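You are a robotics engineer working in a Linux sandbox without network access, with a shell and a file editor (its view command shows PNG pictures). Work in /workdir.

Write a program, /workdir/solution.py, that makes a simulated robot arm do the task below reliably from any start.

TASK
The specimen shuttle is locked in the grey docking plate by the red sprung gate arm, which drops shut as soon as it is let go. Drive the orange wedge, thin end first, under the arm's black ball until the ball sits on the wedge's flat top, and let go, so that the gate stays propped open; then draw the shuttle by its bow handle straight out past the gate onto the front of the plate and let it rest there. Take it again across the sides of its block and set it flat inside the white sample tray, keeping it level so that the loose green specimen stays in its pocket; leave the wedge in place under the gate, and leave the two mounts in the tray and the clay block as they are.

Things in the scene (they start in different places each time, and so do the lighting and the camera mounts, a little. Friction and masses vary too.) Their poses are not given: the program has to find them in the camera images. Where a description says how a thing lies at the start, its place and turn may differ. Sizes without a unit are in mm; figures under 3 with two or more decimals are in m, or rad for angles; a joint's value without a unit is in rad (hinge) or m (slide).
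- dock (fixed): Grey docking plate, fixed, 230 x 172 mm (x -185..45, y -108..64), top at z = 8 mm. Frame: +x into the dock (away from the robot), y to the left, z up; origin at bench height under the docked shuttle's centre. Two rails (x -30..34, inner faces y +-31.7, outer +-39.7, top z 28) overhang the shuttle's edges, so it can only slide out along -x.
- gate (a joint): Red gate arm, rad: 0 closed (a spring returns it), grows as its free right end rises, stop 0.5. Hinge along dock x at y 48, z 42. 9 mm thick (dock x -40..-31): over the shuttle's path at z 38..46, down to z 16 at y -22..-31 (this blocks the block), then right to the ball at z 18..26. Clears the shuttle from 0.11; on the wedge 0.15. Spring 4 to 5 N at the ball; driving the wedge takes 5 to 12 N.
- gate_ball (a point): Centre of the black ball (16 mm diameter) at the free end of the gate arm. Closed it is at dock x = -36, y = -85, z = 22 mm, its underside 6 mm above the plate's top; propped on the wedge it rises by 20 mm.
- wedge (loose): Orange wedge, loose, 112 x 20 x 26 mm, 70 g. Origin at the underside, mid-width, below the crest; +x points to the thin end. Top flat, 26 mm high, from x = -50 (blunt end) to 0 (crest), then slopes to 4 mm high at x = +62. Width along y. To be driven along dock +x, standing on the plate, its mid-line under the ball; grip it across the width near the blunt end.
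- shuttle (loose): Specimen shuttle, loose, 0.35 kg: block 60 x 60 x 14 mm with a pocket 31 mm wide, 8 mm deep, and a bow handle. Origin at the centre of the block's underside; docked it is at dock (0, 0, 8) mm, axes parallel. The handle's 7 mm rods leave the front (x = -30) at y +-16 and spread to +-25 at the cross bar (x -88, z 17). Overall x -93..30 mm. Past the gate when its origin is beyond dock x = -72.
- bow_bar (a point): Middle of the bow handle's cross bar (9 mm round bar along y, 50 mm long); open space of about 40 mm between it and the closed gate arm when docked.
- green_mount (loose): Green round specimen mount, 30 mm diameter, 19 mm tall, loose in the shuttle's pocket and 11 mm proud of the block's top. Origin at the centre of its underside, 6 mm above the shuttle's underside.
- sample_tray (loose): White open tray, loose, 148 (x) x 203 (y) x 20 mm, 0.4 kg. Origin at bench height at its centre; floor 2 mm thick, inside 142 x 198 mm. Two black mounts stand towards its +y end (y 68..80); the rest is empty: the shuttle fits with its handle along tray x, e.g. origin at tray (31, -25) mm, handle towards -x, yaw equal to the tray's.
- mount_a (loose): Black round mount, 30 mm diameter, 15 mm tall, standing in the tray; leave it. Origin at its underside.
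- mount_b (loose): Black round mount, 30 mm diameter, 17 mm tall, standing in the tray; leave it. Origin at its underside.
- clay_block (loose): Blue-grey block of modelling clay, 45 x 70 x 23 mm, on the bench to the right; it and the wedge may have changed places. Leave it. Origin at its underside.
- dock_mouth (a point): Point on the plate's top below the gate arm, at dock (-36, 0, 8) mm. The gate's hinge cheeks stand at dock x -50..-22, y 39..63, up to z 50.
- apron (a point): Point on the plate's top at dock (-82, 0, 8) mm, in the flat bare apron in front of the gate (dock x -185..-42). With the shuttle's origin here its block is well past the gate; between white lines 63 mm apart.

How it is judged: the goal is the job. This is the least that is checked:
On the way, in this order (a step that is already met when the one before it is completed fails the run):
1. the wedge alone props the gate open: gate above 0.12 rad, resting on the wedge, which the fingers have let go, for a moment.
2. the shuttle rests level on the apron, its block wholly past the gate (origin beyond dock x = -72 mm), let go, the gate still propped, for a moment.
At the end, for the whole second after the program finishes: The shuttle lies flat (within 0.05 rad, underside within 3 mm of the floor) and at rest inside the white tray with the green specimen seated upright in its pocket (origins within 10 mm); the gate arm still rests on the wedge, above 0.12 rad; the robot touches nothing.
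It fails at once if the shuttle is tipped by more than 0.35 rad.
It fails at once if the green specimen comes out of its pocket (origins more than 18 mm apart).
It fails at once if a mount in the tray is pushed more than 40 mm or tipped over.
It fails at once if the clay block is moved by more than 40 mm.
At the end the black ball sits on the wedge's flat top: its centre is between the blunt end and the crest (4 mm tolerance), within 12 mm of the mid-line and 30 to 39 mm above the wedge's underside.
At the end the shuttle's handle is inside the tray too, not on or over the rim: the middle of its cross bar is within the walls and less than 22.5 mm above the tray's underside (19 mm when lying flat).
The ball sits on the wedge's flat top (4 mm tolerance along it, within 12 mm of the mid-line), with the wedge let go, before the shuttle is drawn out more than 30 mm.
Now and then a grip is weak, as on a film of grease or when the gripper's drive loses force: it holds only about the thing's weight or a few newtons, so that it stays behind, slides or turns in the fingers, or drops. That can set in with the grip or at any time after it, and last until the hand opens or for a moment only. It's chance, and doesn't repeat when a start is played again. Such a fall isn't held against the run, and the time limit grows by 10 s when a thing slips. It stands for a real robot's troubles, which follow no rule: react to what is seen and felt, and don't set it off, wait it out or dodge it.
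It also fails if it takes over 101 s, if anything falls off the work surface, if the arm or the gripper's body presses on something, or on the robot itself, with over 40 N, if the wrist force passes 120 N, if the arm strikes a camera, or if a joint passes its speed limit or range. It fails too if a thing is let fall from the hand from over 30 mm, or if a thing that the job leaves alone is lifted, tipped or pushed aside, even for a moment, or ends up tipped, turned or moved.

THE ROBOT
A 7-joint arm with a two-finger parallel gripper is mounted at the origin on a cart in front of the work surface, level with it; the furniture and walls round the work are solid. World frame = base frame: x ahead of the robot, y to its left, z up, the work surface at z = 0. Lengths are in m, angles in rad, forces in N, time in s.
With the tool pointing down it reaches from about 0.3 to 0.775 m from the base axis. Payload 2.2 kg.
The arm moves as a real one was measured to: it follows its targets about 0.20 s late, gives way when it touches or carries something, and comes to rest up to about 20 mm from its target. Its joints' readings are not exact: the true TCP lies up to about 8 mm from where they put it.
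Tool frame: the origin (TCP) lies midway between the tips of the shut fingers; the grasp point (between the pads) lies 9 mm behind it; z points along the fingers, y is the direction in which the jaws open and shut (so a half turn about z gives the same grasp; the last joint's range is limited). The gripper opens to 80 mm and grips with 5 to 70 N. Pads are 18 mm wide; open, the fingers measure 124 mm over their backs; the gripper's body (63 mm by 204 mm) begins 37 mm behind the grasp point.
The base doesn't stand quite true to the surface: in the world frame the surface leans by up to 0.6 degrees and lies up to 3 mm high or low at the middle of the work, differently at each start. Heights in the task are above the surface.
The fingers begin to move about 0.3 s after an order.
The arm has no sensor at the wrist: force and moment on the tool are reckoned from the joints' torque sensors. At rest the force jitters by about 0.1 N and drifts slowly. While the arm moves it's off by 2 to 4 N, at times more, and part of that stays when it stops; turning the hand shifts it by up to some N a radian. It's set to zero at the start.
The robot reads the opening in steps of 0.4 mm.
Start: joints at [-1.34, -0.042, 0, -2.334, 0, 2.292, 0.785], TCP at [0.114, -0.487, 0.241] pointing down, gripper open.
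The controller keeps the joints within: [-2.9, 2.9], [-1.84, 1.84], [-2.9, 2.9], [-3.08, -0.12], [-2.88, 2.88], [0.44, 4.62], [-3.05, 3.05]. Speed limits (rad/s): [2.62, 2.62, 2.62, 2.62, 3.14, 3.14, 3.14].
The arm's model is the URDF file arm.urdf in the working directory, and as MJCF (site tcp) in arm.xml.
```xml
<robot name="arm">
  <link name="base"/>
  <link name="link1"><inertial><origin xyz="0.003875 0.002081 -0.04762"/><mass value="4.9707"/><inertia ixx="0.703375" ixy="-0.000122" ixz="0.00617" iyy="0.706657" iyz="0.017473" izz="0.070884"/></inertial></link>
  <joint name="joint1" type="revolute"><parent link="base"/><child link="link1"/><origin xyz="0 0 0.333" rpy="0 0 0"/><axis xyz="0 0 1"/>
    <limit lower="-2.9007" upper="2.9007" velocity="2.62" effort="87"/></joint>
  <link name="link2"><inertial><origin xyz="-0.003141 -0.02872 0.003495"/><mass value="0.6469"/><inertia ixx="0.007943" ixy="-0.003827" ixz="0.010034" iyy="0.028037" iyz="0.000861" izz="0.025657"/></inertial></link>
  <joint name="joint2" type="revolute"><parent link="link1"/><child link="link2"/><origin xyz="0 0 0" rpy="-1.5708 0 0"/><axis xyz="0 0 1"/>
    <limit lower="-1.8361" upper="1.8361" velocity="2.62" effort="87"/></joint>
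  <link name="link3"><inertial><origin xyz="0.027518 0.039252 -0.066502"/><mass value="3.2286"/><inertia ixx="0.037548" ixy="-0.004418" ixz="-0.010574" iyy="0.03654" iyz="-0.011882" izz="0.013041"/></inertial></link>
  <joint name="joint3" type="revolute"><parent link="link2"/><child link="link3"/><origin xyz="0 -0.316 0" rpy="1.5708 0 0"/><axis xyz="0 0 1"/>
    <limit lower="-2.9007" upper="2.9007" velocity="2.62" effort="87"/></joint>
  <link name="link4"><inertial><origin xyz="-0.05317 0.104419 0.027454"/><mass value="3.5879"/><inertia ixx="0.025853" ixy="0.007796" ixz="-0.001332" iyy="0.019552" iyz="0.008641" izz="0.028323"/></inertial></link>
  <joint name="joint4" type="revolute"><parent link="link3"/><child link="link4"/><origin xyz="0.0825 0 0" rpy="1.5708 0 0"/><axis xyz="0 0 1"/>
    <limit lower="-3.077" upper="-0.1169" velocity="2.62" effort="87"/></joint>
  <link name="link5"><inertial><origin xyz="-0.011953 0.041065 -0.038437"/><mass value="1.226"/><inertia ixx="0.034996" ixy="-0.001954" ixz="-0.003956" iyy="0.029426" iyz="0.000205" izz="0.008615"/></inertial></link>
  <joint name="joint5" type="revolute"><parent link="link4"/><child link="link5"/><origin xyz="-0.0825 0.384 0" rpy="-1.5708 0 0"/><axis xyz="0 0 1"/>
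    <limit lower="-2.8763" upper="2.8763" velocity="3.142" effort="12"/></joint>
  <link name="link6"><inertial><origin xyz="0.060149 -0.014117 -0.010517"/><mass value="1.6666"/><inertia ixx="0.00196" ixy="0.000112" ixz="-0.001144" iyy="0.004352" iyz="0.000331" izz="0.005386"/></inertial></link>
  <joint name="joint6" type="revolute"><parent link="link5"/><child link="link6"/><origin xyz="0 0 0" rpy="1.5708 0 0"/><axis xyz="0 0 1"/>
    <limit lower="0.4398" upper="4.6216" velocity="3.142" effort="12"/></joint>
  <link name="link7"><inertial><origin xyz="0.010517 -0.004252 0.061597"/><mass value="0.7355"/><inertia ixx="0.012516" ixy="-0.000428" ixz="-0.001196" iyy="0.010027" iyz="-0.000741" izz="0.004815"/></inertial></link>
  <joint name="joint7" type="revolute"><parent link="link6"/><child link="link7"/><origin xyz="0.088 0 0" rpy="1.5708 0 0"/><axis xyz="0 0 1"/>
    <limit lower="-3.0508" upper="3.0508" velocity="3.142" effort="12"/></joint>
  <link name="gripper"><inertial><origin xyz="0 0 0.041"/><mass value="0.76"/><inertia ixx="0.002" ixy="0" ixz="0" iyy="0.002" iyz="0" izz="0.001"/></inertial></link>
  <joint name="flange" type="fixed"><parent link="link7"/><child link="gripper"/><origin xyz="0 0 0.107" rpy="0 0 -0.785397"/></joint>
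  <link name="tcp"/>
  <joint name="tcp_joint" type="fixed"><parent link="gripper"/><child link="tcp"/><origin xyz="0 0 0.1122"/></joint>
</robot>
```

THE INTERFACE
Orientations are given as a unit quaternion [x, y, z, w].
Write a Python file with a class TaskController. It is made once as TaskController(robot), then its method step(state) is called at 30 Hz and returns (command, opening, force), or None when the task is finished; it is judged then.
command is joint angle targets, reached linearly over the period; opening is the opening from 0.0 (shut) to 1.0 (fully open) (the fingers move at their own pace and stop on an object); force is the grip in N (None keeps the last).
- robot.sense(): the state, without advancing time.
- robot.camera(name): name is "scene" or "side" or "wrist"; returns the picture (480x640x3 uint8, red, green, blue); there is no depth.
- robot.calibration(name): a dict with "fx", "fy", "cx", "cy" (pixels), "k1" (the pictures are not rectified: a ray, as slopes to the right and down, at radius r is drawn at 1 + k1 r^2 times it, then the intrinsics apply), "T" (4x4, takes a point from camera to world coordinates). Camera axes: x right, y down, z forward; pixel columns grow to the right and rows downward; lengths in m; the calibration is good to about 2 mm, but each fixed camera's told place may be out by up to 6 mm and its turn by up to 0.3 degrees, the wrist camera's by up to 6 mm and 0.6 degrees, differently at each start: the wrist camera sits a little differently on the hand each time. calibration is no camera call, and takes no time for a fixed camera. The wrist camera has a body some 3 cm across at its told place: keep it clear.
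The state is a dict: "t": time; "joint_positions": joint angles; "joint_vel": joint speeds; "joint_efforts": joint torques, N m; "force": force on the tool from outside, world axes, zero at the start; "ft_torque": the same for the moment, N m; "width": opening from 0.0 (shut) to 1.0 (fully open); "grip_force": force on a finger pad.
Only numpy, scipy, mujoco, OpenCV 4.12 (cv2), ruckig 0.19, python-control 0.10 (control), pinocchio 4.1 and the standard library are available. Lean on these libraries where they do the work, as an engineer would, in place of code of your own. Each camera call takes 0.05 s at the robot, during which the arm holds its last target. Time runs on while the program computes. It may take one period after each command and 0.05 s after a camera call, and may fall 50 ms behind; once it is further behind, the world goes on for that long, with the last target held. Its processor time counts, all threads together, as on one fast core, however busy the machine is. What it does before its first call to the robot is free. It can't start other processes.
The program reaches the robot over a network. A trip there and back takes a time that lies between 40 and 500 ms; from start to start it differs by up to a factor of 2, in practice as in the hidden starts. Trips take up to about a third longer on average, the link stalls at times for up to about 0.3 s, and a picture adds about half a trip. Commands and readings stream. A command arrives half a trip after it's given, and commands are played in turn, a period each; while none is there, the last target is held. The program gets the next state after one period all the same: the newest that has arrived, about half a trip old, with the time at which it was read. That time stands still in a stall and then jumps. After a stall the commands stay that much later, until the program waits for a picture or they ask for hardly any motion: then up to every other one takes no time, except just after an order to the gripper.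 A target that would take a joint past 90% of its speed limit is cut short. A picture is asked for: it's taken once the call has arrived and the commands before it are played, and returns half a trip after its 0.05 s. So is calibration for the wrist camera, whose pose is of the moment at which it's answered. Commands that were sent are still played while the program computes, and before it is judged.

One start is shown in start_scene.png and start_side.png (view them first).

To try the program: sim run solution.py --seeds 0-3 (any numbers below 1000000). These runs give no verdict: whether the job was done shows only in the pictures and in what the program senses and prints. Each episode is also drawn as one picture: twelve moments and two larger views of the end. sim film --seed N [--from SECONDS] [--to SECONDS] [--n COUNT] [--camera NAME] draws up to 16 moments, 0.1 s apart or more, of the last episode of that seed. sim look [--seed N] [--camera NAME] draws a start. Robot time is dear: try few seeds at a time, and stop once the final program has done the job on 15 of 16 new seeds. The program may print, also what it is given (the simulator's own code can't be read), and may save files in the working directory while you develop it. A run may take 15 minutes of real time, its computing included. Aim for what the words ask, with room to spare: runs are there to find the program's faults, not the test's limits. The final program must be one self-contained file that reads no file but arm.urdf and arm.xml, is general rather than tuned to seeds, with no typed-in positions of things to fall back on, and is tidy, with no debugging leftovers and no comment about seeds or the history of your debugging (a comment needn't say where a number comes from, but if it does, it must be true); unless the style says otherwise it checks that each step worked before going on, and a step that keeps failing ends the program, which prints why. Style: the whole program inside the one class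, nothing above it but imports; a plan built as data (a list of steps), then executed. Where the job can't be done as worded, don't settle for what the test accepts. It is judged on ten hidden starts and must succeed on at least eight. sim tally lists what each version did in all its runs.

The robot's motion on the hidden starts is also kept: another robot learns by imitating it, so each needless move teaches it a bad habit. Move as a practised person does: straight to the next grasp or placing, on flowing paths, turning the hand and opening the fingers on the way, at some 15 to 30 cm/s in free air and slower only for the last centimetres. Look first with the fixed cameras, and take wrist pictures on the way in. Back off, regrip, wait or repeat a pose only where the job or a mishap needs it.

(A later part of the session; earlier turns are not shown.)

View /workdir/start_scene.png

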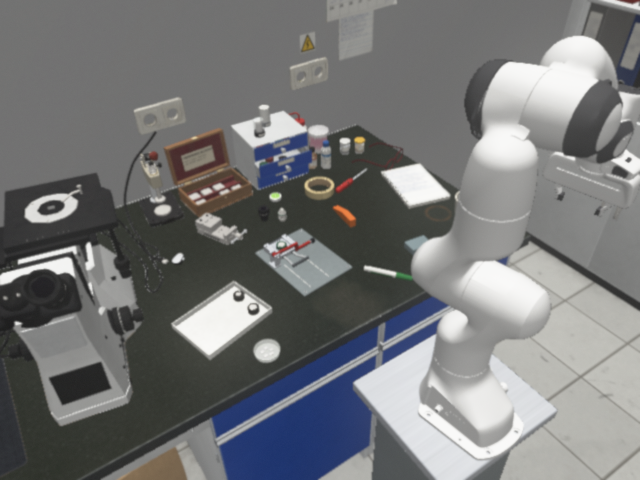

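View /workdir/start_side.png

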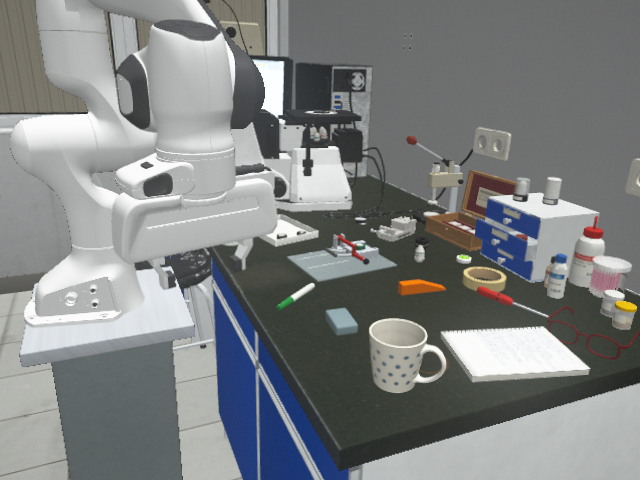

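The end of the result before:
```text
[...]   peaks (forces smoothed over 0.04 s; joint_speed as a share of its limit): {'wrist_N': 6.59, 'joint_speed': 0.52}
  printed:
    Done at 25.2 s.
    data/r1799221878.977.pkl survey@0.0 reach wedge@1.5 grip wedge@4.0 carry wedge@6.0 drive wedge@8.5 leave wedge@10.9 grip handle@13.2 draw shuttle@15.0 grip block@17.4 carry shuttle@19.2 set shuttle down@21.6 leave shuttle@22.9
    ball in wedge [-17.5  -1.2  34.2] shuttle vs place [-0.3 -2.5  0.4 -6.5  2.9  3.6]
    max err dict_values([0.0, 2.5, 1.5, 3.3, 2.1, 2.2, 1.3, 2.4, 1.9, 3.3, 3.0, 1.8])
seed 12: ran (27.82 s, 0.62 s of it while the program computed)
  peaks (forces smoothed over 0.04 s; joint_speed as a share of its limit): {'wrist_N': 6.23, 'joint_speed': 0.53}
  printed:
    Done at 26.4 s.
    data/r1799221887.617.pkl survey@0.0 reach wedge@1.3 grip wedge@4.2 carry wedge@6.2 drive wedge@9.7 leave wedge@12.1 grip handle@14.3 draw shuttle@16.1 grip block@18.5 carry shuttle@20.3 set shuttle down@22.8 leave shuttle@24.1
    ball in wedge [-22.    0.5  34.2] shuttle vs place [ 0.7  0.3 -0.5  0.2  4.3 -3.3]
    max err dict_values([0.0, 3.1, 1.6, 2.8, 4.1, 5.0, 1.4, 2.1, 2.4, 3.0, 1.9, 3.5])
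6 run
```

```bash
cd /workdir; python show.py data/r1799221860.964.pkl | tail -8; cp m.png m3.png; cp d.png d3.png; python show.py data/r1799221869.212.pkl | sed -n 7,28p
```

View /workdir/m3.png

View /workdir/d3.png

View /workdir/m.png

View /workdir/d.png

```text
23.7 carry shuttle 3 light [668.6721 233.4659  33.9042 -80.4337  -0.77     2.0588] 0.84
23.7 carry shuttle 3 light [669.3588 233.4288  33.5206 -82.0953 -32.7099   2.5233] 0.82
23.7 carry shuttle 3 light [ 671.6563  233.1921   32.1045  -79.8794 -134.6429    0.5518] 0.78
23.7 carry shuttle 1 solid [ 622.0422  228.7406    0.8227 1492.1423    0.0408   -4.6051] 0.95
27.6 leave shuttle 1 solid [ 624.0107  227.8131    0.8952 1496.1152   -0.8103  -10.1853] 0.99
29.1 recover 1 solid [ 624.6723  227.3514    0.7119 1494.2552    1.8352  -12.2634] 0.93
30.3 recover 1 solid [ 624.5209  227.7648    0.452  1493.5571    1.6743  -12.6229] 0.93
31.4 recover 1 solid [ 624.4727  227.759     0.7072 1493.7687    1.8672  -12.9459] 0.94
4.5 reach wedge 1 orange [  493.6249  -183.5098     4.6096 -2213.9422    -0.5226    -3.8778] 1.0
4.5 reach wedge 1 orange [  493.4074  -183.3768     5.4177 -2219.0432   -76.1545   -18.3093] 0.98
4.5 reach wedge 1 orange [  493.4173  -183.3551     5.7727 -2220.0835   -93.786    -16.4187] 0.99
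8.1 recover 1 orange [  495.0767  -178.9459    34.3908 -2198.81       0.5008    -4.729 ] 0.89
8.1 recover 1 orange [  494.7234  -179.6722    33.3429 -2189.8809    88.5883    -5.2853] 1.0
8.1 recover 1 orange [  494.5982  -179.8185    33.335  -2187.6884    99.6879    -5.7158] 1.0
10.9 carry wedge 1 orange [442.8507 -48.7941  27.3485  65.5424   0.7275  -0.747 ] 1.0
10.9 carry wedge 5 light [560.3716  56.2917   2.0505  76.7962 -11.0836  -3.4218] 0.98
10.9 carry wedge 5 light [560.3691  56.3086   2.0018  76.9433 -10.7968  -3.7199] 0.98
11.8 recover 1 orange [443.1557 -48.6798  27.4535  63.729    0.2408  -0.11  ] 1.0
17.0 recover 1 orange [449.8861 -45.8481  11.2585  65.5319  -0.0905  -1.0678] 1.0
17.0 recover 1 orange [449.7442 -45.8953  10.4461  63.9568 -36.9277 -10.8302] 1.0
17.0 recover 1 orange [449.7185 -45.9051  10.333   63.4054 -45.415  -12.135 ] 1.0
20.4 carry wedge 1 orange [436.0653 -38.0459  26.5358 107.4509 -13.5848  -1.8207] 1.0
20.4 carry wedge 5 light [560.0641  56.4567   3.1036  78.3436  -8.2129  -3.3255] 0.96
20.4 carry wedge 5 light [560.0647  56.4543   3.1188  78.3259  -8.2868  -3.2492] 0.96
25.2 leave wedge 5 light [560.1202  54.4595   1.6638  74.7544  -6.8541  -8.6717] 0.84
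25.2 leave wedge 5 light [560.1127  54.458    1.661   74.7434  -6.8998  -8.6481] 0.84
25.2 leave wedge 1 orange [547.7234 -31.9995  10.0257  76.3752  -7.3307  -9.3565] 0.8
25.2 leave wedge 2 light [560.2709  54.5799  10.0925  74.5971  -5.9314  -8.7091] 0.94
30.0 draw shuttle 2 green [468.616   47.6936  10.5855  74.5911  -6.0876  -4.2499] 1.0
34.2 carry shuttle 3 light [531.3601 235.4159  34.6791 131.5525  -0.2825   0.7432] 0.66
```

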